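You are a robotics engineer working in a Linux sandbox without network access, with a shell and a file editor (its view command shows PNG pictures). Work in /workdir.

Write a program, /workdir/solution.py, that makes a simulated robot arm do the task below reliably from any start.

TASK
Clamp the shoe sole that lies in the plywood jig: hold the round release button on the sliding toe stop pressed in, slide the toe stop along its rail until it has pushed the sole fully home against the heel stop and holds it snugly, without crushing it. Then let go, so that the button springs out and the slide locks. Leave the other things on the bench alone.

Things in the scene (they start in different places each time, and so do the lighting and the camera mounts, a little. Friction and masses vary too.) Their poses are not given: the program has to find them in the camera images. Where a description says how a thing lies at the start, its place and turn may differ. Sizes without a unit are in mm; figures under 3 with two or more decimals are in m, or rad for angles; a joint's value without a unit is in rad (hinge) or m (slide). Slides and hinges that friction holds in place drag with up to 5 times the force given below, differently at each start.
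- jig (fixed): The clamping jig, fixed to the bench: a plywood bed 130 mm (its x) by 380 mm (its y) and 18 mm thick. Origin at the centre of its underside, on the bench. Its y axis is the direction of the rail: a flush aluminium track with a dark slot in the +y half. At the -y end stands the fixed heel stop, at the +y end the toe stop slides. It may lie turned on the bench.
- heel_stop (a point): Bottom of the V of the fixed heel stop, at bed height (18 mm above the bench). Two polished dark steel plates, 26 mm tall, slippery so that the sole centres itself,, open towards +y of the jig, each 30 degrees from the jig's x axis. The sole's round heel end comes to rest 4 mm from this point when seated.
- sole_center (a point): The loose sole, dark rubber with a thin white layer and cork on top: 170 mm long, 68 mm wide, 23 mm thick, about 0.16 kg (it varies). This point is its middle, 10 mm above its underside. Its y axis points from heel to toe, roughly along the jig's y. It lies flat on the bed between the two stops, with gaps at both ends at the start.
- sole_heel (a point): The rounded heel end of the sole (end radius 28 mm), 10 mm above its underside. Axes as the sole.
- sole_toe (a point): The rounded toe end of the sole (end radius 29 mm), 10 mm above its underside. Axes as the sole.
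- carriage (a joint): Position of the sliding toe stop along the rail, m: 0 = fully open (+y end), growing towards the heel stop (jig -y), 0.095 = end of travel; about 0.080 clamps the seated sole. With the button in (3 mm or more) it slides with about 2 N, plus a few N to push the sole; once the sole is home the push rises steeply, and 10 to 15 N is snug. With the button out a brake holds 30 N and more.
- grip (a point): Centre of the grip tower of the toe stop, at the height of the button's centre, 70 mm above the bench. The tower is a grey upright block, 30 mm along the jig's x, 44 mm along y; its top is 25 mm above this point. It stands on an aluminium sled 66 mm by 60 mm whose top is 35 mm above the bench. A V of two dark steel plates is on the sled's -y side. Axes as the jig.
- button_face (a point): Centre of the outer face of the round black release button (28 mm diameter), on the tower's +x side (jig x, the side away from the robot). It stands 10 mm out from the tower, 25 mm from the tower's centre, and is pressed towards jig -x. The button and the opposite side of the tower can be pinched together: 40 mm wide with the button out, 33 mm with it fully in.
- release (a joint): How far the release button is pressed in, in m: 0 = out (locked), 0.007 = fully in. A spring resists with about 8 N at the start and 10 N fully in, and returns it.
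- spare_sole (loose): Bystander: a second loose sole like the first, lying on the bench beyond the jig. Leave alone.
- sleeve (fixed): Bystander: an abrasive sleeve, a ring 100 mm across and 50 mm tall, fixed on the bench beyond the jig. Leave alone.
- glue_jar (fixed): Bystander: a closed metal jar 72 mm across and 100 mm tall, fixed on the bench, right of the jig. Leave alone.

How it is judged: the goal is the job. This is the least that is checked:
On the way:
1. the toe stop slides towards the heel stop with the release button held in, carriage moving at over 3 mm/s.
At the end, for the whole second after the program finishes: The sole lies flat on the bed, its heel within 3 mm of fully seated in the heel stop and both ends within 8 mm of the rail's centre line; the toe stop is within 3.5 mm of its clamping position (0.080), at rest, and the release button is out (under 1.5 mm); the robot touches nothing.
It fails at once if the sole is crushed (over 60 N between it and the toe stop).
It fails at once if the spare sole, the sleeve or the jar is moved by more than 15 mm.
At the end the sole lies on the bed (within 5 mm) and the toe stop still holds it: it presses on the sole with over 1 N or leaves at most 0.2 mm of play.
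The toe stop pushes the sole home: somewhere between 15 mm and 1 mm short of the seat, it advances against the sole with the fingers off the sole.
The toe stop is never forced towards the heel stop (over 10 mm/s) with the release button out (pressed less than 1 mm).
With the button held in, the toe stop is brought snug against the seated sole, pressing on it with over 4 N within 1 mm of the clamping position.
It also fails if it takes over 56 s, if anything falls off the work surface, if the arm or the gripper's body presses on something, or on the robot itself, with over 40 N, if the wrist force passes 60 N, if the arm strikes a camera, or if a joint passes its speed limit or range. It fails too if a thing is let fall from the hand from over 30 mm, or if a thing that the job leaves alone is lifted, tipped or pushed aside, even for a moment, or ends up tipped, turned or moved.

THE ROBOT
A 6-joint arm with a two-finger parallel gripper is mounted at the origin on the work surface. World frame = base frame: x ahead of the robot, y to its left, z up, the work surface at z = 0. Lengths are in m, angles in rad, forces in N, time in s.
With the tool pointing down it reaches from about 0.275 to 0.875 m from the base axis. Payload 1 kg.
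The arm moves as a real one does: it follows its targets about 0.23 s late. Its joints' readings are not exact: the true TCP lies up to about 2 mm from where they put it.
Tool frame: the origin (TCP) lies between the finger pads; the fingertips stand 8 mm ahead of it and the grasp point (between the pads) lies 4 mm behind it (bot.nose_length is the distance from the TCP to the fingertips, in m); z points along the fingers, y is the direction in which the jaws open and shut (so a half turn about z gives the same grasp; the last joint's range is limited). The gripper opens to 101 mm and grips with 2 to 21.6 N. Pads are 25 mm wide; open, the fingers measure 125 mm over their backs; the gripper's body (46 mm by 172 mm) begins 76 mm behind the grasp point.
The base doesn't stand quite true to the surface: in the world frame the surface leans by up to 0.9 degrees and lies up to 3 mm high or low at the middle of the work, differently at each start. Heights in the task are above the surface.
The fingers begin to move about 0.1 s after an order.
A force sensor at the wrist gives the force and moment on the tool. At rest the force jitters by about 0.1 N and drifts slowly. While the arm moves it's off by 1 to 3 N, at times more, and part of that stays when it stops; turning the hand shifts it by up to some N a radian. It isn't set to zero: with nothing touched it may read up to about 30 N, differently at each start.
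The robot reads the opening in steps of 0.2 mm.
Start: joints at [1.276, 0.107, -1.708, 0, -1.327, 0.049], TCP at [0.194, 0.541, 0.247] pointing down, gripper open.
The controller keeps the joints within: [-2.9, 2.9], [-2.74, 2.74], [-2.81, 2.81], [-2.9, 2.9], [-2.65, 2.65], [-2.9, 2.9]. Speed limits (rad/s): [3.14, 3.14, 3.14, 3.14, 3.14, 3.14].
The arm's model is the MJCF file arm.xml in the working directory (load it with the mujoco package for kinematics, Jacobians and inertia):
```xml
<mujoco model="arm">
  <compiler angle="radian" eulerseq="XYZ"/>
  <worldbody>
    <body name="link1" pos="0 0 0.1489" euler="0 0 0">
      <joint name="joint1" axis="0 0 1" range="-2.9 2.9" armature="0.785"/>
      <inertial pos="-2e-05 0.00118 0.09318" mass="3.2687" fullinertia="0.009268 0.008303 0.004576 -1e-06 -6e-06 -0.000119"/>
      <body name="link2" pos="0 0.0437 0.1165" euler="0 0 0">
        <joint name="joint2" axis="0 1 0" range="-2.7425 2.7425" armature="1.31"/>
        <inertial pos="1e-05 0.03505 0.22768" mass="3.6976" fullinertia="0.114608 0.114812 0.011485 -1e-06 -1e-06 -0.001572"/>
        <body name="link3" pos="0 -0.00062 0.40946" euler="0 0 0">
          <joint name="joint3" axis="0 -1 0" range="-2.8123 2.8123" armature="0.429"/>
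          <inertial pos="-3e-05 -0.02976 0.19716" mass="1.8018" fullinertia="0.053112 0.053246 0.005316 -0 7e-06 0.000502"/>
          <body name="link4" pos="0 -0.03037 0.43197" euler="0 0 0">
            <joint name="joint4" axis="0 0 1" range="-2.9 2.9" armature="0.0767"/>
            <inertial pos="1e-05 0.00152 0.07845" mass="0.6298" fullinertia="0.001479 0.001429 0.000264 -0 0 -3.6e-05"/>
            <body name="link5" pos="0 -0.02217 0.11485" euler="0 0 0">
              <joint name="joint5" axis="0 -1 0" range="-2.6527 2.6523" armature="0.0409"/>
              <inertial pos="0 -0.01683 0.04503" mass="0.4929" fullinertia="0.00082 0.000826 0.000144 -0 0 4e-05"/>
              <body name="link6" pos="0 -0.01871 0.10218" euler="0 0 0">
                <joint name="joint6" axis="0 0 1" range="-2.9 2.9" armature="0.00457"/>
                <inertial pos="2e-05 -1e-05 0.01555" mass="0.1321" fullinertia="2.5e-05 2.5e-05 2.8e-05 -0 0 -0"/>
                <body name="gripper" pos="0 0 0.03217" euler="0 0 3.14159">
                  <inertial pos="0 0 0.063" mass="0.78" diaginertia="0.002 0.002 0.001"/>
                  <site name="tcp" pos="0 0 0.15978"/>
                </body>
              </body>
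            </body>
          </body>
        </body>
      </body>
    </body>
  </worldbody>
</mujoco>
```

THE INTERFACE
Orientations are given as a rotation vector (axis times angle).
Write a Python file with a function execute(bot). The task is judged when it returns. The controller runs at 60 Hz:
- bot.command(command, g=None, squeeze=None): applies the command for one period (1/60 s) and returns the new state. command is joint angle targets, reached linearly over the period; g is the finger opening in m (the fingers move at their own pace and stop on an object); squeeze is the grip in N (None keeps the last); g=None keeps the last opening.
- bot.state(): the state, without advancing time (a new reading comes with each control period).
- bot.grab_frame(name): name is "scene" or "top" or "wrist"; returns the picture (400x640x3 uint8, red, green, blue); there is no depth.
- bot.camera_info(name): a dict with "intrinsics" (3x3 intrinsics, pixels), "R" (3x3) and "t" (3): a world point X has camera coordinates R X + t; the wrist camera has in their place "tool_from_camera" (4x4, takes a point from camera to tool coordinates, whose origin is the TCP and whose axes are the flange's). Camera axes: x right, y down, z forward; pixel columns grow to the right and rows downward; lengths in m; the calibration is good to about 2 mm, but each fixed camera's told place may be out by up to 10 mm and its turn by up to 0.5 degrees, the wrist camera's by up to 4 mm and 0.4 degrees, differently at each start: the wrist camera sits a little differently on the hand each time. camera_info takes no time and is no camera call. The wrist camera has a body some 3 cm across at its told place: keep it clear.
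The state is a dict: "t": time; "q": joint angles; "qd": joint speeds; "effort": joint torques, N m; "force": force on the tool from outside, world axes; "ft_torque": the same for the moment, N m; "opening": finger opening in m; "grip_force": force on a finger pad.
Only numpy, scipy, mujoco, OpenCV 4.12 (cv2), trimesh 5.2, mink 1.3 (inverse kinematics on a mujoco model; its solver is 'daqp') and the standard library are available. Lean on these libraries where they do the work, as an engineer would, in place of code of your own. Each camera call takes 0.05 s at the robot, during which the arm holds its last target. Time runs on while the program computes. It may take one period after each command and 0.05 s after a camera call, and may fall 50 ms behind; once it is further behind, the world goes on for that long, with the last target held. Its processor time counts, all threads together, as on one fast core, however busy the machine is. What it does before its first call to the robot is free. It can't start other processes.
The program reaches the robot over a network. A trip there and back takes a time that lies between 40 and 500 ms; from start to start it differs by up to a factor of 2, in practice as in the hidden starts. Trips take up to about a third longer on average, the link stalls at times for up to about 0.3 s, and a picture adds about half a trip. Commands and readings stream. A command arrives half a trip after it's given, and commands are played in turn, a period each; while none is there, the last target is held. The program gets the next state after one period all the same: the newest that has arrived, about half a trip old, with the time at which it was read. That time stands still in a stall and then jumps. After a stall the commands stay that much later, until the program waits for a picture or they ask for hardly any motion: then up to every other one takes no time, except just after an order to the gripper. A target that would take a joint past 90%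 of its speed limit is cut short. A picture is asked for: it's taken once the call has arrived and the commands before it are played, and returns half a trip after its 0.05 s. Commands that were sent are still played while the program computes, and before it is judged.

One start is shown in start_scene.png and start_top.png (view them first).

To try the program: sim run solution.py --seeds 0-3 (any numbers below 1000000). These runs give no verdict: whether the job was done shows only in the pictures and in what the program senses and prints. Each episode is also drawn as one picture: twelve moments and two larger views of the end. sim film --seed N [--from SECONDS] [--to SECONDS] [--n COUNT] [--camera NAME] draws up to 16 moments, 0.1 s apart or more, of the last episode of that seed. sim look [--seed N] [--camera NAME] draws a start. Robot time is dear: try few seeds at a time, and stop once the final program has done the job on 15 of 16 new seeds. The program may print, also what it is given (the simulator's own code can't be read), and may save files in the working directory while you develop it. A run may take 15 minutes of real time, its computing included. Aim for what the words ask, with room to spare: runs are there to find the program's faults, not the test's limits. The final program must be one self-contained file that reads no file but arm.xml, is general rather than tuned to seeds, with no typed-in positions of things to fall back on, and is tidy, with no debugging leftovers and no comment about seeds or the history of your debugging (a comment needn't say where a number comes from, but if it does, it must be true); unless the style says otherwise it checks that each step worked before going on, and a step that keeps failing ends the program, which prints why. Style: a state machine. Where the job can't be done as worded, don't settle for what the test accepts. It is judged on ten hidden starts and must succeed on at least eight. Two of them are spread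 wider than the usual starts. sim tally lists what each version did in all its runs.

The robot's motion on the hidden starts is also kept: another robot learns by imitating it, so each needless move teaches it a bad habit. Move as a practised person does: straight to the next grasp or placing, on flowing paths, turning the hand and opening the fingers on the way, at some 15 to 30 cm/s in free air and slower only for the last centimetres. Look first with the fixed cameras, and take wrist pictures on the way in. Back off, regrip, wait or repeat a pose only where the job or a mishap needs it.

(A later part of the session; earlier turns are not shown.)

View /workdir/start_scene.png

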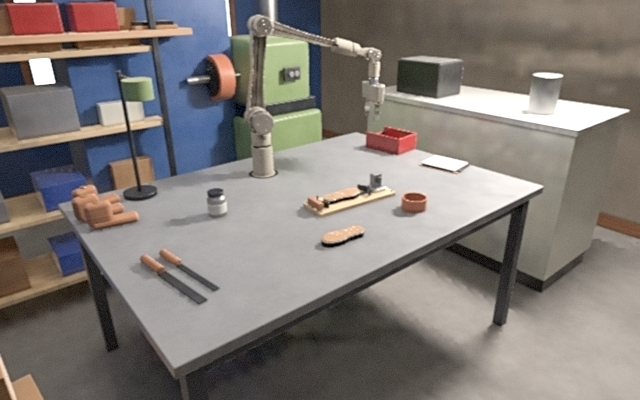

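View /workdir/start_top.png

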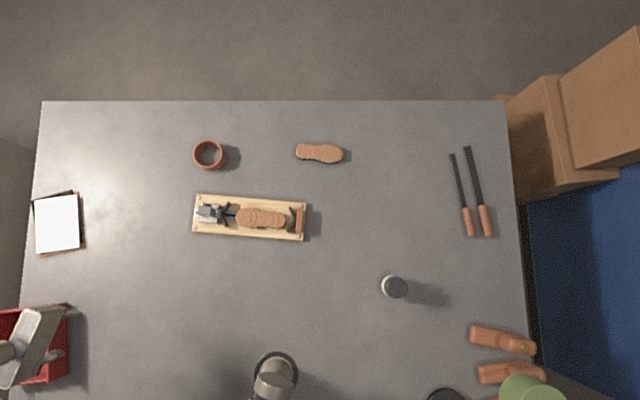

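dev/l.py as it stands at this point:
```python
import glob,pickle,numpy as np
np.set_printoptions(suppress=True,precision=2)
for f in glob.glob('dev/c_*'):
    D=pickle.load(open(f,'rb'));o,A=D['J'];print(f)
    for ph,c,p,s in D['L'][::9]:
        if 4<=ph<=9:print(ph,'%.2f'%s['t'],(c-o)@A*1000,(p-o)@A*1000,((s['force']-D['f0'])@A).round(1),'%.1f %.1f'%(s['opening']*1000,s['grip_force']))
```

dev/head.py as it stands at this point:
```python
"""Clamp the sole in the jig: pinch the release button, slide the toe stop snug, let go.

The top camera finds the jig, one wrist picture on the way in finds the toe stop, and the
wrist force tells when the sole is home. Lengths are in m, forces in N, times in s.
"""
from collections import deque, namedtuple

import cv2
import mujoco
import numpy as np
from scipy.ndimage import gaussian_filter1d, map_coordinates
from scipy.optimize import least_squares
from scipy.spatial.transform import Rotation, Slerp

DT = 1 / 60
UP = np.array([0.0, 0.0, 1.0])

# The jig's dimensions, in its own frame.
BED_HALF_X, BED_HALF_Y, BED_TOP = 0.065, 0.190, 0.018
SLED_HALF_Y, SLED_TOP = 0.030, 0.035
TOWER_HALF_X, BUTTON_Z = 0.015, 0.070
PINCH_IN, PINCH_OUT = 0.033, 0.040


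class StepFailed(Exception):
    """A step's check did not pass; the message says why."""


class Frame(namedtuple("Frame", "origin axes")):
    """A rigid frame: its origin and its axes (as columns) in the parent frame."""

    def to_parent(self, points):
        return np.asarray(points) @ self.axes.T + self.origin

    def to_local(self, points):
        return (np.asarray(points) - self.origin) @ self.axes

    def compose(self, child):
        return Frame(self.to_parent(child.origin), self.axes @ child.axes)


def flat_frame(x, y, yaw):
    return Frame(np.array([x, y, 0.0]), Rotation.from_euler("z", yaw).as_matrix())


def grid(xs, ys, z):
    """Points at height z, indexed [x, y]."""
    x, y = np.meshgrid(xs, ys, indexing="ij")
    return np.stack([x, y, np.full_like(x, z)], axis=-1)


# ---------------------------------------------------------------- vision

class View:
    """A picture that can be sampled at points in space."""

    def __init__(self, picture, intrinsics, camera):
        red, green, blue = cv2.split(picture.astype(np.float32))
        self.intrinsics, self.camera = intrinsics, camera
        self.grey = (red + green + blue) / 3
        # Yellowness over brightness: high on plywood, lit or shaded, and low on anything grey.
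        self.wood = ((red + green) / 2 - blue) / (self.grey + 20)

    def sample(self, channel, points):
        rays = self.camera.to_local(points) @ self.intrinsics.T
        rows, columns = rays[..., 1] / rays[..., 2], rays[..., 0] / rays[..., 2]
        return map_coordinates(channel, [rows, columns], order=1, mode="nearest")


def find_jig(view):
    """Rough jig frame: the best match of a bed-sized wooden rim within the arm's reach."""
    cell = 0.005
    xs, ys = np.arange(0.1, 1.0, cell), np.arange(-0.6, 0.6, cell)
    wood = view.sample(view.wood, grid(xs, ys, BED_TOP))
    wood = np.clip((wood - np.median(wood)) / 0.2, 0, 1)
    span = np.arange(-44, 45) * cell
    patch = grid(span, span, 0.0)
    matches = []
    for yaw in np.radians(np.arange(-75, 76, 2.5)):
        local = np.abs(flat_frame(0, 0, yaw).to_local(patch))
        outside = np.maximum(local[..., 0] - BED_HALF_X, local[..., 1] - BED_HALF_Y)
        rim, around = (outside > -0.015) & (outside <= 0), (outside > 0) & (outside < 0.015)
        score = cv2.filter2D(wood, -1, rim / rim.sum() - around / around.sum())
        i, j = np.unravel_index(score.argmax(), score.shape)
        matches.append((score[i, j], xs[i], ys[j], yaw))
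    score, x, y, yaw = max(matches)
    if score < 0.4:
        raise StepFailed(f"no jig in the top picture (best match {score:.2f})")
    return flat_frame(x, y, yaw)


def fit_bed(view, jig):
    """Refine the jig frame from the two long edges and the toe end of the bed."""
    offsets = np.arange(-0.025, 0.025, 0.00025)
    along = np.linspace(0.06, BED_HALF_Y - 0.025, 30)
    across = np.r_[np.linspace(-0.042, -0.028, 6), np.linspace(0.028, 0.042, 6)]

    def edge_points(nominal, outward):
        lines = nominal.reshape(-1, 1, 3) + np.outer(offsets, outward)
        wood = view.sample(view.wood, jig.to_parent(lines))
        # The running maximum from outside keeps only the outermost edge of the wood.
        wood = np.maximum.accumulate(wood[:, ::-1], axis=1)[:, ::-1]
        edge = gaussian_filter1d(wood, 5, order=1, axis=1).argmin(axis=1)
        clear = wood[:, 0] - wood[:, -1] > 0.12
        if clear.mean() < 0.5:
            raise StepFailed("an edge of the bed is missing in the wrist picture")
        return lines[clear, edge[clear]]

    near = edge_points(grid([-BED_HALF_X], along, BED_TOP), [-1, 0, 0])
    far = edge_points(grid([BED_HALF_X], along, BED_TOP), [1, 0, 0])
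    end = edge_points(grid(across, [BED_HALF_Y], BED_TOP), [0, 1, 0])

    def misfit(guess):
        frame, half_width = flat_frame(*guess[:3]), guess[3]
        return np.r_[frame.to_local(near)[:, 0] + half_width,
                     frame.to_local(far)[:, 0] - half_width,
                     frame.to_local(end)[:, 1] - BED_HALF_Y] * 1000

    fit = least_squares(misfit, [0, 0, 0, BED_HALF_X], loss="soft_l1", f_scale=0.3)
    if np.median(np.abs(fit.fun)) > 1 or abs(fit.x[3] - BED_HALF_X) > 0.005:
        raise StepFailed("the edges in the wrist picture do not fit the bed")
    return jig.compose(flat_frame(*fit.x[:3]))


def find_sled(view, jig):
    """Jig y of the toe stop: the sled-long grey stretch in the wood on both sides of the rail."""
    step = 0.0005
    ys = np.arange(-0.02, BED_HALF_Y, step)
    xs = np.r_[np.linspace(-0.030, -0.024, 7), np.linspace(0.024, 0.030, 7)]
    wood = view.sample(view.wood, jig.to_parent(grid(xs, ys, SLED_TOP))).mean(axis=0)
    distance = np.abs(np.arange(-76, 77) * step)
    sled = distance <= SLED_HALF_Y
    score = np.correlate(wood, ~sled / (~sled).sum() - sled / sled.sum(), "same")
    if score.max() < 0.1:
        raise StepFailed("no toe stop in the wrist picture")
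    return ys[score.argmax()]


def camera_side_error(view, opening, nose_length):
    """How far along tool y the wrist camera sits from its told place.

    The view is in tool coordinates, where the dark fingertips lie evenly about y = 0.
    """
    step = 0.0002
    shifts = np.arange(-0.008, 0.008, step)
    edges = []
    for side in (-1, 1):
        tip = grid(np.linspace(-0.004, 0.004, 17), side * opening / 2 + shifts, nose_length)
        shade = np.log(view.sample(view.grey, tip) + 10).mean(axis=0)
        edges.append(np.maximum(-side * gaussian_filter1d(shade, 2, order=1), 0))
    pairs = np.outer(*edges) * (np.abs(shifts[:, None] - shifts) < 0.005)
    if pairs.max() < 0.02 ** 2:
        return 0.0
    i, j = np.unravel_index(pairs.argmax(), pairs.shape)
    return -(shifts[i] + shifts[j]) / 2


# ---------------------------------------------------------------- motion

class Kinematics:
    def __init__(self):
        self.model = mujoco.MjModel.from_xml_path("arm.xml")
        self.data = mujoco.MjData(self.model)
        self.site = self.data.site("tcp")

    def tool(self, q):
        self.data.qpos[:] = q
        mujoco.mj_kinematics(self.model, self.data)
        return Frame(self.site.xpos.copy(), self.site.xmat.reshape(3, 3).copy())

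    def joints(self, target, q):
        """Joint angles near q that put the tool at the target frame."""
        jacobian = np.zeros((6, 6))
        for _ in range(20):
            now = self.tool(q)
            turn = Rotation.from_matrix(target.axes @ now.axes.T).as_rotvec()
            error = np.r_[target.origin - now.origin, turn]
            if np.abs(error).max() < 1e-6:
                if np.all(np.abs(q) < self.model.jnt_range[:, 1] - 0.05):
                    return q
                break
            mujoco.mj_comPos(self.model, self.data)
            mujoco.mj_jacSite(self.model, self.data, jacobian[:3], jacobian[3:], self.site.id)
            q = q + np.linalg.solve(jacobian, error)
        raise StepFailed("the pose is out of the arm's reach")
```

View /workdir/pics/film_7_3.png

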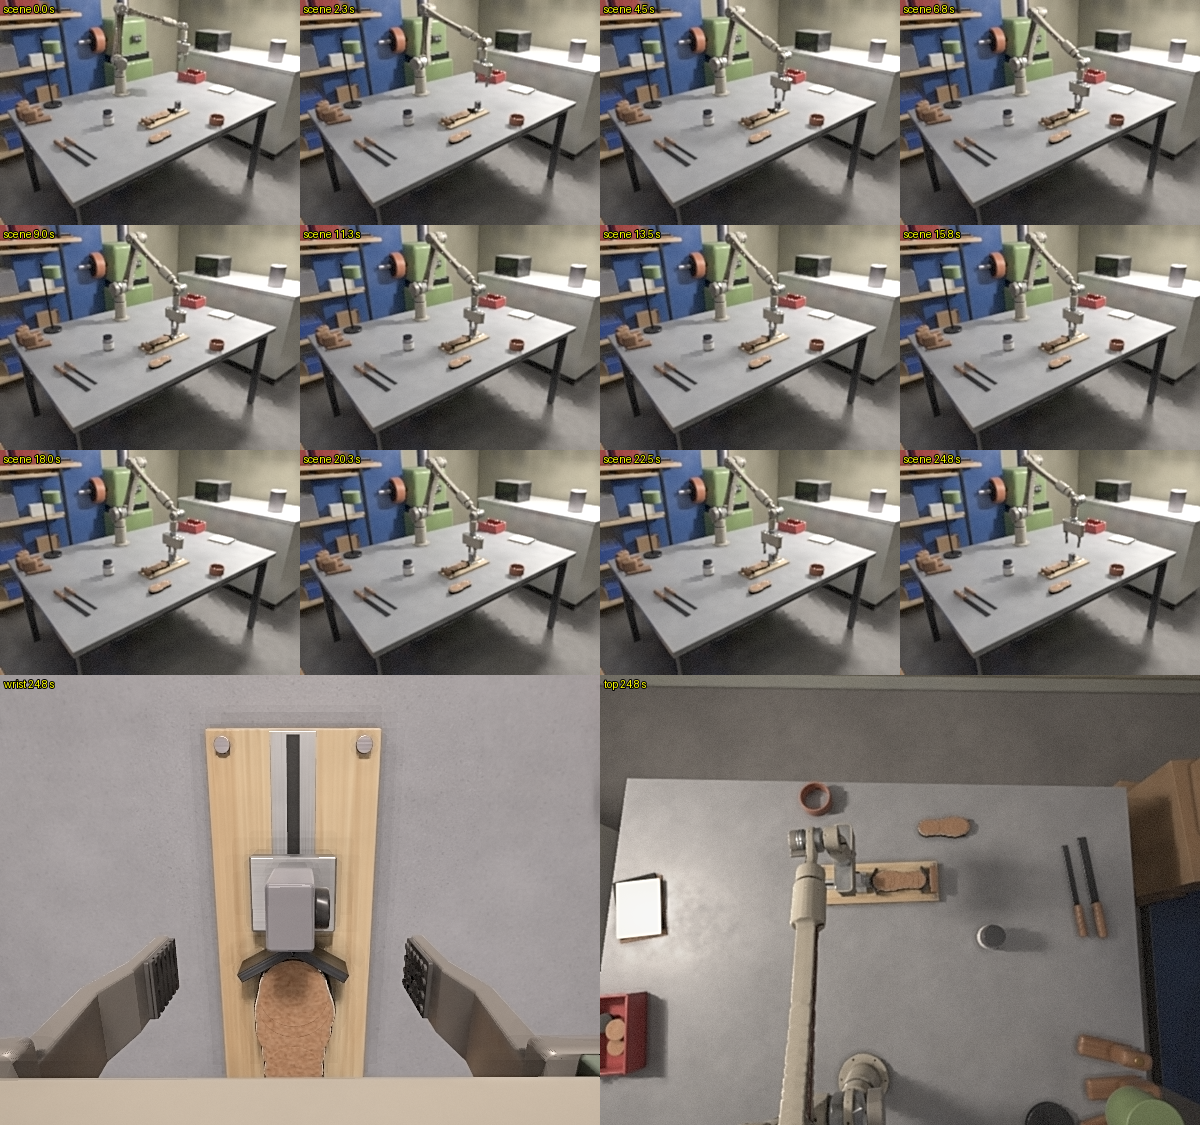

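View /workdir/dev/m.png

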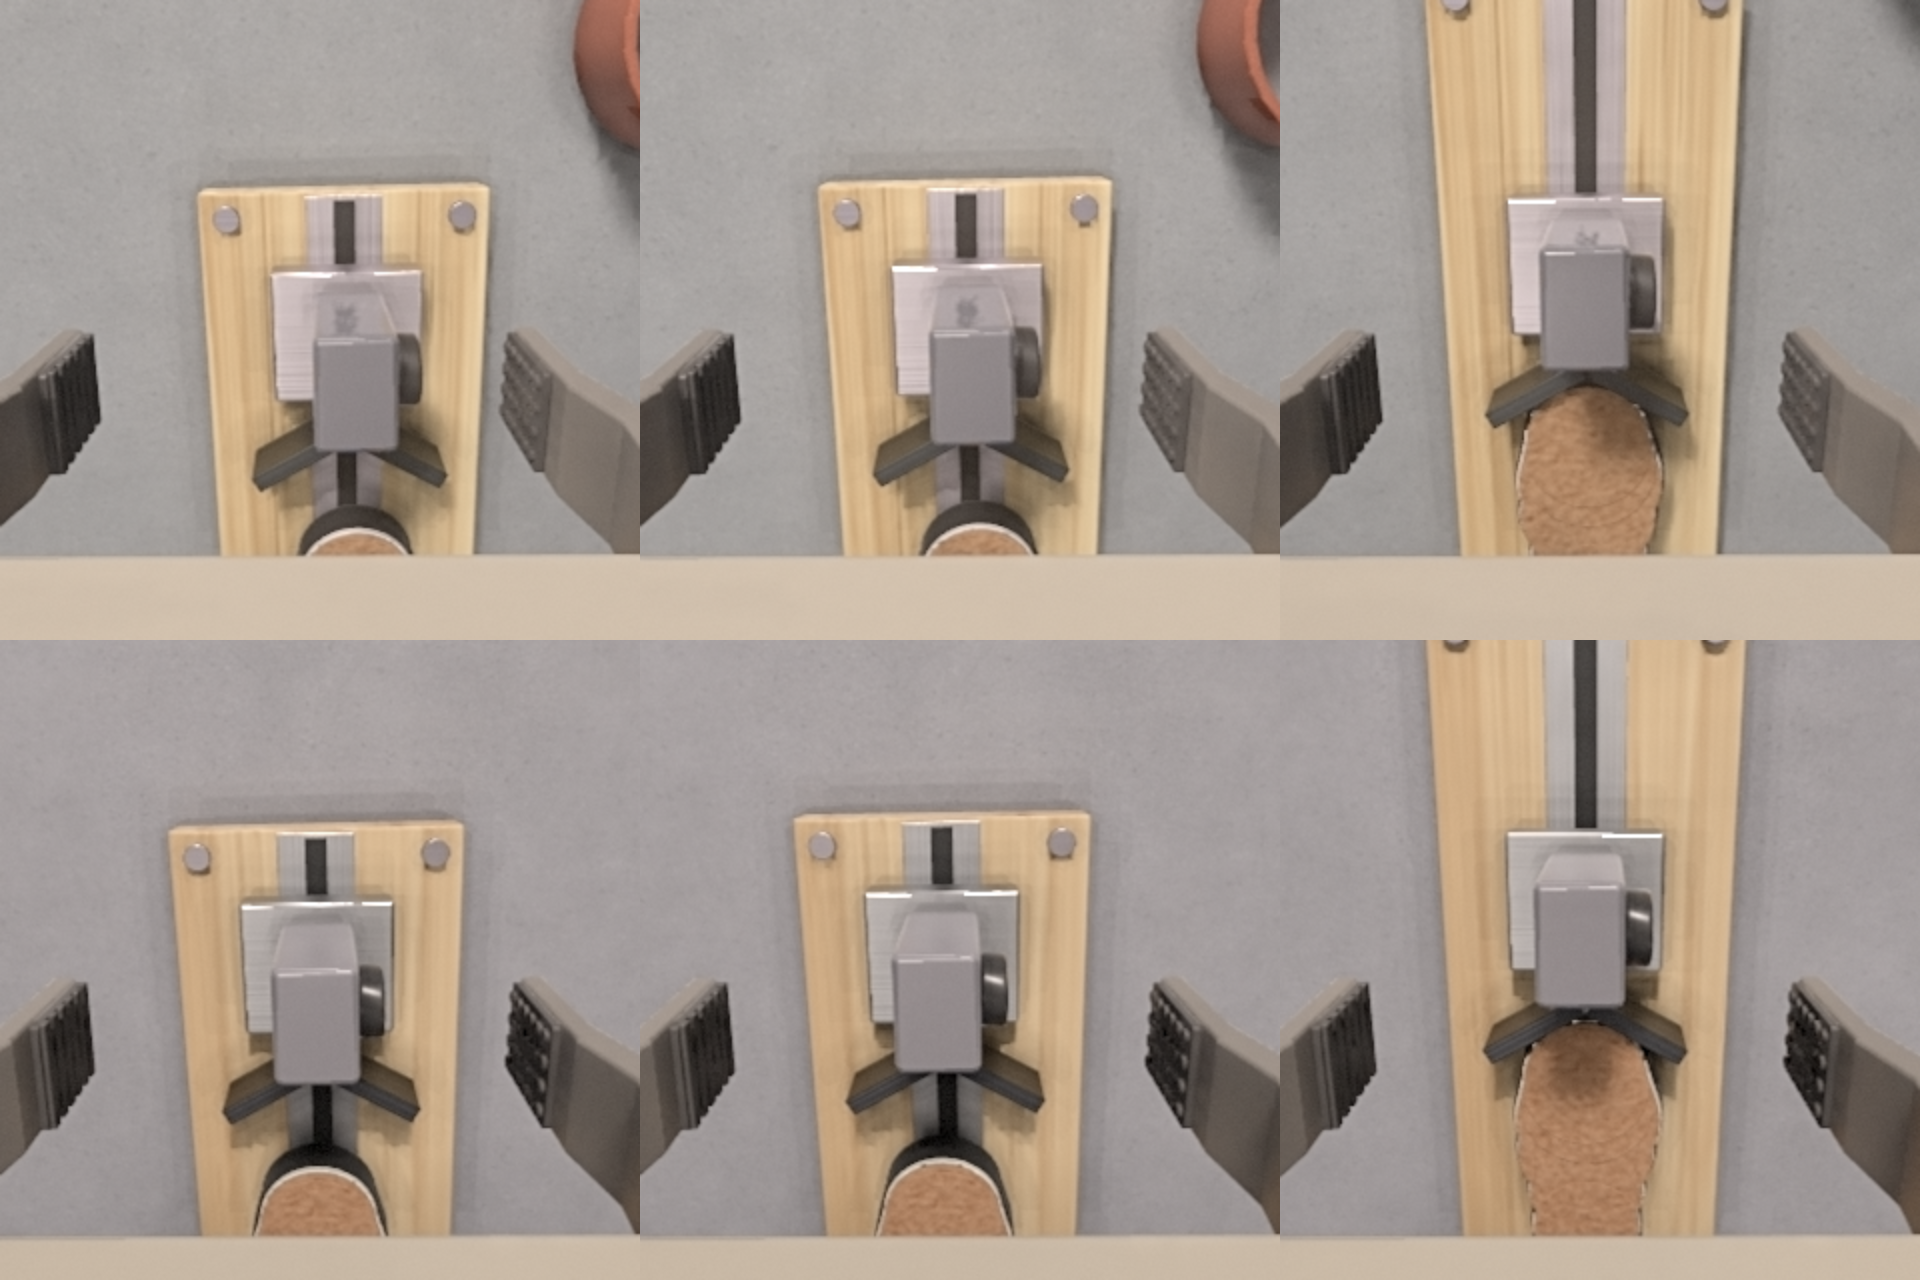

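```bash
cd /workdir; python - <<'E'
h=open('dev/head.py').read()
h=h.replace('''PINCH_IN, PINCH_OUT = 0.033, 0.040
''','''PINCH_IN, PINCH_OUT = 0.033, 0.040
CLAMP_Y = 0.068             # the tower's centre with a seated sole between the stops
CLAMP_TOLERANCE = 0.004

LOOK_FROM = (0.0, 0.135, 0.150)     # TCP in the jig frame: the camera is over the bed's toe end
HAND_AXES = np.array([[0.0, 1, 0], [1, 0, 0], [0, 0, -1]])      # down, jaws across the rail
GRASP_BEHIND_TCP = 0.004
CLEAR_Z = 0.135             # TCP height at which the fingers clear the tower
WIDE_OPEN, READY_OPEN, SHUT = 0.101, 0.066, 0.020
SQUEEZE = 21.6

TRAVEL_SPEED, NEAR_SPEED, SLIDE_SPEED = 0.30, 0.16, 0.06
SNUG = 12.0                 # push on the sole, over and above the drag of the slide
MAX_PUSH = 32.0
JOINT_STIFFNESS = 350.0     # N m/rad, roughly, of the three main joints
ATTEMPTS = 3
''')
h+='''
    def stiffness(self, q, direction):
        """Rough force per metre by which the target leads the held tool in this direction."""
        step, now = 0.001, self.tool(q)
        turns = (self.joints(Frame(now.origin + step * direction, now.axes), q) - q) / step
        return JOINT_STIFFNESS * np.sum(turns[:3] ** 2)


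class Arm:
    """Streams tool targets and keeps the latest readings."""

    def __init__(self, bot):
        self.kinematics = Kinematics()
        self.bot = bot
        self.state = bot.state()
        self.q = np.array(self.state["q"])
        self.target = self.kinematics.tool(self.q)
        self.forces = deque([self.state["force"]], maxlen=5)

    @property
    def tool(self):
        return self.kinematics.tool(self.state["q"])

    @property
    def force(self):
        return np.mean(self.forces, axis=0)

    def step(self, position, axes=None, opening=None):
        target = Frame(position, self.target.axes if axes is None else axes)
        self.q, self.target = self.kinematics.joints(target, self.q), target
        self.state = self.bot.command(self.q, opening, None if opening is None else SQUEEZE)
        self.forces.append(self.state["force"])

    def set_opening(self, opening):
        self.step(self.target.origin, opening=opening)

    def hold(self, seconds, until=lambda: False):
        """Keep the target for this long at most; tells whether the condition came true."""
        for _ in range(round(seconds / DT)):
            if until():
                return True
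            self.step(self.target.origin)
        return False

    def move(self, goal, speed, axes=None, via=None, ramp=0.4, watch=lambda: None):
        """Go to goal in a line, or in a curve drawn towards via, easing in and out."""
        start = self.target
        via = (start.origin + goal) / 2 if via is None else via
        u = np.linspace(0, 1, 200)[:, None]
        path = (1 - u) ** 2 * start.origin + 2 * u * (1 - u) * via + u ** 2 * goal
        arc = np.r_[0, np.cumsum(np.linalg.norm(np.diff(path, axis=0), axis=1))]
        pace = np.convolve(np.ones(int(arc[-1] / speed / DT) + 1), np.hanning(round(ramp / DT)))
        ends = Rotation.from_matrix([start.axes, start.axes if axes is None else axes])
        shares = np.minimum(np.cumsum(pace) / pace.sum(), 1)
        for share, turned in zip(shares, Slerp([0, 1], ends)(shares).as_matrix()):
            self.step(np.array([np.interp(share * arc[-1], arc, c) for c in path.T]), turned)
            watch()

    def wrist_view(self):
        """A wrist picture in world coordinates, its camera's place corrected by the fingertips."""
        info = self.bot.camera_info("wrist")
        picture = self.bot.grab_frame("wrist")
        self.state = self.bot.state()
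        mount = Frame(info["tool_from_camera"][:3, 3], info["tool_from_camera"][:3, :3])
        view = View(picture, info["intrinsics"], mount)
        error = camera_side_error(view, self.state["opening"], self.bot.nose_length)
        view.camera = self.tool.compose(Frame(mount.origin + [0, error, 0], mount.axes))
        return view


# ---------------------------------------------------------------- the job

class ClampSole:
    """The state machine. Each state returns the next one, or raises StepFailed."""

    def __init__(self, bot):
        self.bot, self.arm = bot, Arm(bot)
        self.jig = None
        self.tower_y = None
        self.free_force = None      # what the wrist reads with nothing touched
        self.drag = None            # push that keeps the toe stop sliding

    def run(self):
        after_failure = {
            self.locate: self.locate,
            self.approach: self.locate,
            self.sight: self.sight,
            self.descend: self.withdraw,
            self.pinch: self.withdraw,
            self.slide: self.back_off,
            self.snug: self.back_off,
            self.lock: self.back_off,
        }
        failures = Counter()
        state = self.locate
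        while state:
            try:
                state = state()
            except StepFailed as reason:
                print(f"{state.__name__} failed: {reason}")
                failures[state] += 1
                if failures[state] == ATTEMPTS or state not in after_failure:
                    print("giving up")
                    self.let_go()
                    return
                state = after_failure[state]
        print("the sole is clamped")

    # States

    def locate(self):
        info = self.bot.camera_info("top")
        camera = Frame(-info["R"].T @ info["t"], info["R"].T)
        self.jig = find_jig(View(self.bot.grab_frame("top"), info["intrinsics"], camera))
        return self.approach

    def approach(self):
        goal = self.jig.to_parent(LOOK_FROM)
        start = self.arm.target.origin
        via = goal + (start - goal) * [0.1, 0.1, 1]
        self.arm.set_opening(WIDE_OPEN)
        self.arm.move(goal, TRAVEL_SPEED, self.jig.axes @ HAND_AXES, via, ramp=0.7)
        return self.sight

    def sight(self):
        self.arm.hold(0.2)      # the arm trails its targets, and the picture needs a known pose
        view = self.arm.wrist_view()
        self.jig = fit_bed(view, self.jig)
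        self.tower_y = find_sled(view, self.jig)
        return self.descend

    def descend(self):
        def expect_free():
            if np.linalg.norm(self.load) > 10:
                raise StepFailed("the fingers met something on the way down")

        self.free_force = self.arm.force
        grasp = [PINCH_IN / 2 - TOWER_HALF_X, self.tower_y, BUTTON_Z - GRASP_BEHIND_TCP]
        self.arm.set_opening(READY_OPEN)
        self.arm.move(self.jig.to_parent(grasp), NEAR_SPEED, self.jig.axes @ HAND_AXES,
                      ramp=0.5, watch=expect_free)
        return self.pinch

    def pinch(self):
        self.arm.set_opening(SHUT)
        if not self.arm.hold(2.0, until=self.button_in):
            raise StepFailed(f"the button is not in (opening {self.opening * 1000:.1f} mm)")
        if abs(self.hand[2] + GRASP_BEHIND_TCP - BUTTON_Z) > 0.008:
            raise StepFailed("the pads are not level with the button")
        return self.slide

    def slide(self):
        """Run the target up to the clamping position, slowing to the pace of the last push."""
        creep, speed = SNUG / self.stiffness(), 0.0
        start, pushes = self.hand, []
        self.drag = None
        while (left := self.aim[1] - CLAMP_Y) > 0:
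            speed = min(speed + 0.25 * DT, SLIDE_SPEED, np.sqrt(creep ** 2 + 0.25 * left))
            self.advance(speed)
            if self.hand[1] < start[1] - 0.002:
                pushes.append(self.load[1])
        # After a short run the readings may not show any sliding yet.
        for _ in range(round(3.0 / DT)):
            if len(pushes) >= 5:
                self.drag = np.median(pushes)
                return self.snug
            self.advance(creep)
            if self.hand[1] < start[1] - 0.002:
                pushes.append(self.load[1])
        raise StepFailed("the toe stop does not slide")

    def snug(self):
        """Push on, the slower the nearer the force is to snug: the readings come late."""
        stiffness = self.stiffness()
        for _ in range(round(6.0 / DT)):
            missing = self.drag + SNUG - self.load[1]
            short = self.hand[1] - CLAMP_Y
            if short < -2 * CLAMP_TOLERANCE:
                raise StepFailed("the hand passed the clamping position without meeting the sole")
            if missing < 1.5:
                if short > CLAMP_TOLERANCE:
                    raise StepFailed(f"the sole sticks {short * 1000:.1f} mm short of home")
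                return self.lock
            self.advance(min(missing, SNUG) / stiffness)
        raise StepFailed("the push does not rise to snug")

    def lock(self):
        """Let the button out between the pads, which keep pushing until the brake holds."""
        clamped = self.hand
        # The slide's own drag holds part of the sole's pressure, the lightened grip the rest.
        push = np.clip(SNUG - self.drag, 2.0, 8.0)
        opening = PINCH_OUT - 0.0006
        eased = clamped + [(opening - PINCH_IN) / 2, -push / self.stiffness(), 0]
        self.arm.move(self.jig.to_parent(eased), NEAR_SPEED, ramp=0.2)
        self.arm.set_opening(opening)
        if not self.arm.hold(1.5, until=self.button_out):
            raise StepFailed("the button does not spring out")
        if self.hand[1] > clamped[1] + 0.001:
            raise StepFailed("the toe stop ran back before it locked")
        return self.release

    def release(self):
        self.let_go()
        if not self.arm.hold(1.5, until=lambda: self.hand[2] > CLEAR_Z - 0.025):
            raise StepFailed("the hand does not come clear of the toe stop")
        return None

    def withdraw(self):
        self.let_go()
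        return self.approach

    def back_off(self):
        """Draw the toe stop back from the sole and take a fresh grip."""
        self.arm.set_opening(SHUT)
        if self.arm.hold(1.5, until=self.button_in):
            x, y, z = self.hand
            self.arm.move(self.jig.to_parent([x, min(y + 0.025, self.tower_y), z]), SLIDE_SPEED)
            self.arm.hold(0.6)
        return self.withdraw

    # Readings and moves that the states share; vectors are in the jig frame

    @property
    def hand(self):
        return self.jig.to_local(self.arm.tool.origin)

    @property
    def aim(self):
        return self.jig.to_local(self.arm.target.origin)

    @property
    def load(self):
        return (self.arm.force - self.free_force) @ self.jig.axes

    @property
    def opening(self):
        return self.arm.state["opening"]

    def stiffness(self):
        return self.arm.kinematics.stiffness(self.arm.q, self.jig.axes[:, 1])

    def button_in(self):
        return abs(self.opening - PINCH_IN) < 0.0015 and self.arm.state["grip_force"] > 14

    def button_out(self):
        """The button has followed the opening pad all the way and still presses on it."""
        return self.opening > PINCH_OUT - 0.0013 and self.arm.state["grip_force"] > 1

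    def advance(self, speed):
        """One period's move towards the heel stop, giving way sideways to follow the rail."""
        if not self.button_in():
            raise StepFailed("the grip on the button is lost")
        if np.linalg.norm(self.load) > MAX_PUSH:
            raise StepFailed("the toe stop is jammed")
        sideways = 2.0 * (self.hand[0] - self.aim[0])
        self.arm.step(self.jig.to_parent(self.aim + np.array([sideways, -speed, 0]) * DT))

    def let_go(self):
        """Take the load off the arm, so that it does not spring forward, then open and lift."""
        if self.arm.target.origin[2] < CLEAR_Z - 0.001:
            x, y, z = self.arm.tool.origin
            self.arm.move(np.array([x, y, z]), NEAR_SPEED, ramp=0.15)
            self.arm.set_opening(READY_OPEN)
            self.arm.hold(0.05)
            self.arm.move(np.array([x, y, CLEAR_Z]), NEAR_SPEED)


def execute(bot):
    ClampSole(bot).run()
'''
h=h.replace('import deque','import Counter, deque').replace('UP = np.array([0.0, 0.0, 1.0])\n','')
open('solution.py','w').write(h)
E
cat > dev/tail.py <<'E'

import pickle, functools
def execute(bot):
    D={'L':[],'im':[]};ph=['']
    class B:
        nose_length=bot.nose_length
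        state=staticmethod(bot.state);camera_info=staticmethod(bot.camera_info)
        def grab_frame(s,n):
            im=bot.grab_frame(n);D['im'].append((n,im,bot.state(),bot.camera_info(n)));return im
        def command(s,q,g=None,sq=None):
            r=bot.command(q,g,sq);D['L'].append((ph[0],q,r));return r
    def wrap(f):
        @functools.wraps(f)
        def g(s):
            ph[0]=f.__name__;r=f(s)
            if s.free_force is not None:print(ph[0],s.arm.state['t'],(s.hand*1000).round(1),s.load.round(1),s.drag and round(s.drag,1),round(s.stiffness()),s.opening)
            return r
        return g
    for n in 'locate approach sight descend pinch slide snug lock release withdraw back_off'.split():setattr(ClampSole,n,wrap(getattr(ClampSole,n)))
    b=B();j=ClampSole(b);j.run();ph[0]='end';j.arm.hold(.4);v=j.arm.wrist_view();b.grab_frame('top')
    J=fit_bed(v,j.jig);print('start',j.tower_y,'final sled',find_sled(v,J),j.jig.origin)
    D['J']=tuple(j.jig);D['f0']=j.free_force
    fn='dev/d_%d.pkl'%(int(D['im'][0][1].sum())%100000);print(fn);pickle.dump(D,open(fn,'wb'))
E
cat > dev/l.py <<'E'
import sys,pickle;sys.path.insert(0,'.')
from solution import *
np.set_printoptions(suppress=True,precision=2);k=Kinematics()
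for f in sys.argv[3:]:
    D=pickle.load(open(f,'rb'));J=Frame(*D['J']);print(f)
    for ph,q,s in D['L'][::int(sys.argv[1])]:
        if ph in sys.argv[2]:print(ph,'%.2f'%s['t'],J.to_local(k.tool(q).origin)*1000,J.to_local(k.tool(s['q']).origin)*1000,((s['force']-D['f0'])@J.axes).round(1),'%.1f %.1f'%(s['opening']*1000,s['grip_force']))
E
cat solution.py dev/tail.py > dev/run.py; sim run dev/run.py --seeds 1-2; python dev/l.py 5 pinch,slide,snug,lock,release,end dev/d_31730.pkl
```

```text
seed 1: ran (13.37 s, 0.14 s of it while the program computed)
  peaks (forces smoothed over 0.04 s; joint_speed as a share of its limit): {'wrist_N': 21.02, 'joint_speed': 0.34}
  printed:
    descend 4.2 [ -0.9 140.   94.5] [0.2 0.4 0.1] None 1664 0.066021
    pinch 4.7583 [  2.5 133.3  67.5] [ 3.6  0.1 -0.8] None 1664 0.032922
    slide 6.1167 [ 2.2 88.1 67.3] [-1.5  7.7  8.6] 7.8 1711 0.032922
    snug 9.2083 [ 2.  66.6 67.2] [-0.6 18.3 10.5] 7.8 1728 0.032922
    lock 9.875 [ 4.9 66.5 67.1] [1.2 7.1 5.5] 7.8 1695 0.038763
    release 10.9833 [  5.3  66.3 110.8] [0.3 0.5 0.3] 7.8 1699 0.066021
    the sole is clamped
    start 0.13300000000000015 final sled 0.06700000000000007 [ 4.83065534e-01 -2.36809215e-04  0.00000000e+00]
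    dev/d_31730.pkl
seed 2: ran (14.48 s, 0.15 s of it while the program computed)
  peaks (forces smoothed over 0.04 s; joint_speed as a share of its limit): {'wrist_N': 14.43, 'joint_speed': 0.21}
  printed:
    descend 4.425 [  3.  138.6  99. ] [-1.1 -0.2  0.2] None 2159 0.066021
    pinch 5.0583 [1.000e-01 1.399e+02 6.720e+01] [-1.7 -0.4  1.1] None 2159 0.032922
    slide 6.5417 [ 0.1 89.2 66.6] [-3.8  3.1  4.7] 3.2 1985 0.032922
    snug 9.95 [ 0.1 66.4 66.4] [-3.9 13.7  0.2] 3.2 1964 0.032922
    lock 10.625 [ 2.9 66.4 66.4] [-2.8  9.4  1.2] 3.2 1957 0.038763
    release 11.8333 [  3.8  66.8 113.1] [-0.1  0.3  0.9] 3.2 2004 0.066021
    the sole is clamped
    start 0.13950000000000015 final sled 0.06700000000000007 [0.47635143 0.0643608  0.        ]
    dev/d_53684.pkl
seed 1 drawn, picture: /workdir/pics/film_9_1.png
seed 2 drawn, picture: /workdir/pics/film_9_2.png
2 run
dev/d_31730.pkl
pinch 4.25 [  1.5 133.   66. ] [ -0.6 138.4  87.8] [-0.2 -0.4 -0.7] 66.0 0.0
pinch 4.33 [  1.5 133.   66. ] [ -0.32 136.35  79.29] [ 0.1  0.2 -0.6] 66.0 0.0
pinch 4.43 [  1.5 133.   66. ] [  0.44 134.45  71.7 ] [ 0.1  0.1 -0.2] 66.0 0.0
pinch 4.50 [  1.5 133.   66. ] [  1.04 133.84  69.45] [0.4 0.6 0.2] 65.0 0.0
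pinch 4.59 [  1.5 133.   66. ] [  1.69 133.43  67.99] [ 0.1  0.4 -0.2] 55.0 0.0
pinch 4.68 [  1.5 133.   66. ] [  5.04 133.32  67.6 ] [ 4.6 -0.1 -4.3] 42.3 2.1
pinch 4.76 [  1.5 133.   66. ] [  2.52 133.33  67.46] [0.4 0.7 3.1] 32.9 21.6
slide 4.85 [  1.66 131.96  66.  ] [  2.53 133.33  67.48] [0.5 1.1 2.1] 32.9 21.5
slide 4.92 [  1.79 129.18  66.  ] [  2.53 133.33  67.48] [0.3 1.1 2.3] 32.9 21.5
slide 5.01 [  1.91 124.71  66.  ] [  2.53 133.33  67.48] [0.1 1.2 2.7] 32.9 21.5
slide 5.09 [  2.01 119.71  66.  ] [  2.53 133.33  67.47] [-0.1  1.1  3.5] 32.9 21.5
slide 5.18 [  2.09 114.71  66.  ] [  2.54 133.31  67.47] [-0.3  2.9  4.9] 32.9 21.5
slide 5.26 [  2.16 109.71  66.  ] [  2.54 133.27  67.46] [-0.7  6.2  6. ] 32.9 21.5
slide 5.34 [  2.22 104.71  66.  ] [  2.53 132.22  67.45] [-1.   8.2  6.8] 32.9 21.5
slide 5.43 [ 2.26 99.71 66.  ] [  2.49 127.72  67.43] [-0.8  7.3  6.9] 32.9 21.5
slide 5.50 [ 2.3  94.71 66.  ] [  2.47 124.45  67.41] [-1.2  7.6  7.5] 32.9 21.5
slide 5.60 [ 2.32 89.71 66.  ] [  2.43 118.72  67.39] [-1.4  8.3  7.5] 32.9 21.5
slide 5.68 [ 2.33 84.71 66.  ] [  2.39 113.92  67.37] [-1.3  7.9  7.5] 32.9 21.5
slide 5.77 [ 2.34 79.78 66.  ] [  2.36 108.95  67.36] [-1.6  8.   7.8] 32.9 21.5
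slide 5.84 [ 2.34 75.57 66.  ] [  2.32 104.48  67.34] [-1.3  7.6  8.2] 32.9 21.5
slide 5.92 [ 2.34 72.25 66.  ] [ 2.28 99.51 67.33] [-2.   8.3  7.6] 32.9 21.5
slide 6.02 [ 2.32 69.83 66.  ] [ 2.24 94.02 67.3 ] [-1.5  8.2  8.1] 32.9 21.5
slide 6.10 [ 2.31 68.32 66.  ] [ 2.2  89.07 67.28] [-1.8  8.   8.6] 32.9 21.5
snug 6.14 [ 2.29 67.63 66.  ] [ 2.18 86.71 67.28] [-1.6  8.   8.5] 32.9 21.5
snug 6.26 [ 2.27 67.05 66.  ] [ 2.14 81.01 67.26] [-1.7  8.2  8.8] 32.9 21.5
snug 6.35 [ 2.25 66.48 66.  ] [ 2.11 77.39 67.25] [-2.1  7.6  8.1] 32.9 21.5
snug 6.42 [ 2.22 65.9  66.  ] [ 2.09 75.17 67.24] [-1.1  7.9  8.8] 32.9 21.5
snug 6.51 [ 2.2  65.31 66.  ] [ 2.08 73.48 67.24] [-1.3  7.3  8.6] 32.9 21.5
snug 6.58 [ 2.18 64.73 66.  ] [ 2.07 72.43 67.24] [-1.7  7.6  8.7] 32.9 21.5
snug 6.67 [ 2.16 64.14 66.  ] [ 2.06 71.55 67.23] [-1.7  7.6  9. ] 32.9 21.5
snug 6.75 [ 2.15 63.56 66.  ] [ 2.06 70.83 67.23] [-1.4  7.7  8.6] 32.9 21.5
snug 6.83 [ 2.13 62.98 66.  ] [ 2.05 70.25 67.23] [-1.6  7.8  8.6] 32.9 21.5
snug 6.93 [ 2.12 62.39 66.  ] [ 2.04 69.45 67.23] [-1.6  7.9  8.3] 32.9 21.5
snug 7.02 [ 2.11 61.81 66.  ] [ 2.04 68.85 67.23] [-1.2  7.6  8.6] 32.9 21.5
snug 7.08 [ 2.1  61.22 66.  ] [ 2.04 68.49 67.23] [-1.4  7.9  8.9] 32.9 21.5
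snug 7.17 [ 2.09 60.64 66.  ] [ 2.03 68.09 67.23] [-1.4  8.4  8.3] 32.9 21.5
snug 7.26 [ 2.08 60.08 66.  ] [ 2.02 67.39 67.23] [-1.6  7.9  8.4] 32.9 21.5
snug 7.35 [ 2.07 59.5  66.  ] [ 2.02 66.91 67.23] [-1.7  8.3  8.5] 32.9 21.5
snug 7.42 [ 2.06 58.94 66.  ] [ 2.02 66.9  67.23] [-1.6  9.   8.1] 32.9 21.5
snug 7.50 [ 2.06 58.42 66.  ] [ 2.01 66.87 67.22] [-1.4 10.   9. ] 32.9 21.5
snug 7.60 [ 2.05 57.93 66.  ] [ 2.01 66.85 67.23] [-1.1 10.7  8.9] 32.9 21.5
snug 7.67 [ 2.04 57.49 66.  ] [ 2.01 66.82 67.22] [-1.2 11.3  9.1] 32.9 21.5
snug 7.76 [ 2.04 57.08 66.  ] [ 2.   66.8  67.22] [-1.1 11.7  9.3] 32.9 21.5
snug 7.85 [ 2.03 56.7  66.  ] [ 2.   66.78 67.22] [-1.1 12.9  9.4] 32.9 21.5
snug 7.93 [ 2.03 56.35 66.  ] [ 2.   66.76 67.22] [-0.8 13.3  9.6] 32.9 21.6
snug 8.00 [ 2.02 56.03 66.  ] [ 2.   66.75 67.22] [-0.8 13.9  9.8] 32.9 21.6
snug 8.07 [ 2.02 55.74 66.  ] [ 2.   66.73 67.22] [-0.8 14.2  9.8] 32.9 21.6
snug 8.14 [ 2.01 55.46 66.  ] [ 1.99 66.72 67.22] [-0.7 14.6  9.9] 32.9 21.6
snug 8.26 [ 2.01 55.21 66.  ] [ 1.99 66.7  67.22] [-0.8 15.1  9.9] 32.9 21.6
snug 8.34 [ 2.01 54.99 66.  ] [ 1.99 66.69 67.22] [-0.5 15.5 10. ] 32.9 21.6
snug 8.43 [ 2.   54.79 66.  ] [ 1.99 66.67 67.22] [-0.5 16.3 10. ] 32.9 21.6
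snug 8.52 [ 2.   54.61 66.  ] [ 1.99 66.66 67.22] [-1.  16.5 10.3] 32.9 21.6
snug 8.57 [ 2.   54.44 66.  ] [ 1.98 66.66 67.21] [-0.8 16.5 10. ] 32.9 21.6
snug 8.68 [ 2.   54.29 66.  ] [ 1.98 66.64 67.21] [-0.7 17.1 10.2] 32.9 21.6
snug 8.73 [ 1.99 54.16 66.  ] [ 1.98 66.64 67.21] [-0.5 17.3 10.1] 32.9 21.6
snug 8.85 [ 1.99 54.03 66.  ] [ 1.98 66.63 67.21] [-0.5 17.7 10.2] 32.9 21.6
snug 8.93 [ 1.99 53.93 66.  ] [ 1.98 66.62 67.21] [-0.9 17.9 10.4] 32.9 21.6
snug 9.02 [ 1.99 53.83 66.  ] [ 1.98 66.62 67.21] [-0.6 18.1 10.3] 32.9 21.6
snug 9.09 [ 1.99 53.74 66.  ] [ 1.98 66.61 67.21] [-0.7 18.2 10.3] 32.9 21.6
snug 9.18 [ 1.99 53.66 66.  ] [ 1.98 66.61 67.21] [-0.5 18.2 10.5] 32.9 21.6
lock 9.24 [ 2.04 53.81 66.02] [ 1.98 66.6  67.21] [-0.7 18.6 10.4] 32.9 21.6
lock 9.34 [ 3.58 58.91 66.6 ] [ 1.98 66.6  67.21] [-0.8 18.6 10.5] 32.9 21.6
lock 9.43 [ 5.13 64.   67.19] [ 1.97 66.6  67.21] [-0.7 18.9 10.4] 32.9 21.6
lock 9.52 [ 5.18 64.18 67.21] [ 1.98 66.59 67.21] [-0.6 18.9 10.6] 32.9 21.6
lock 9.57 [ 5.18 64.18 67.21] [ 1.98 66.6  67.21] [-0.6 18.5 10.5] 32.9 21.6
lock 9.68 [ 5.18 64.18 67.21] [ 2.01 66.66 67.19] [-1.7 13.1  9.4] 32.9 21.6
lock 9.77 [ 5.18 64.18 67.21] [ 2.25 66.65 67.12] [-1.   9.  10.6] 33.5 10.2
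lock 9.83 [ 5.18 64.18 67.21] [ 4.35 66.57 67.09] [1.4 7.2 5.6] 37.9 7.9
release 9.93 [ 5.12 64.56 67.19] [ 5.08 66.55 67.06] [1.4 6.3 4.3] 39.3 7.4
release 10.01 [ 4.85 66.55 67.07] [ 5.19 66.55 67.06] [1.4 5.7 4. ] 39.5 7.4
release 10.09 [ 4.85 66.55 67.07] [ 5.21 66.55 67.06] [1.5 5.6 4.2] 39.6 7.5
release 10.18 [ 4.85 66.55 67.27] [ 5.21 66.55 67.06] [1.3 5.5 4.3] 39.6 7.5
release 10.27 [ 4.85 66.55 69.82] [ 5.22 66.56 67.06] [1.4 4.8 3.9] 39.6 7.5
release 10.35 [ 4.85 66.55 77.44] [ 5.58 66.33 67.06] [1.4 4.7 0.7] 40.7 0.0
release 10.41 [ 4.85 66.55 89.31] [ 3.19 63.56 65.57] [-0.2 -1.1 -0. ] 46.4 0.0
release 10.50 [  4.85  66.55 102.34] [ 1.12 65.89 64.01] [-0.1  1.6 -0.7] 58.6 0.0
release 10.60 [  4.85  66.55 115.32] [ 2.39 65.24 66.6 ] [ 1.1  0.  -0.6] 65.1 0.0
release 10.68 [  4.85  66.55 126.59] [ 1.39 65.89 70.69] [-0.7 -0.1 -0.8] 65.8 0.0
release 10.75 [  4.85  66.55 133.12] [ 2.15 66.   77.44] [ 0.1  0.8 -1.4] 66.0 0.0
release 10.85 [  4.85  66.55 134.92] [ 4.37 66.04 91.5 ] [-0.3  1.6  0.4] 66.0 0.0
release 10.91 [  4.85  66.55 135.  ] [  4.91  66.18 100.09] [0.6 0.8 0.3] 66.0 0.0
end 11.02 [  4.85  66.55 135.  ] [  5.54  66.29 115.34] [-0.4  0.4  0.2] 66.0 0.0
end 11.10 [  4.85  66.55 135.  ] [  6.05  66.33 124.61] [-0.2  0.4  0.6] 66.0 0.0
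end 11.16 [  4.85  66.55 135.  ] [  5.95  66.38 128.72] [ 0.2  0.3 -0.2] 66.0 0.0
end 11.27 [  4.85  66.55 135.  ] [  4.95  66.56 132.06] [ 0.2  0.4 -0.3] 66.0 0.0
end 11.35 [  4.85  66.55 135.  ] [  4.51  66.62 133.06] [ 0.4  0.6 -0.4] 66.0 0.0
```

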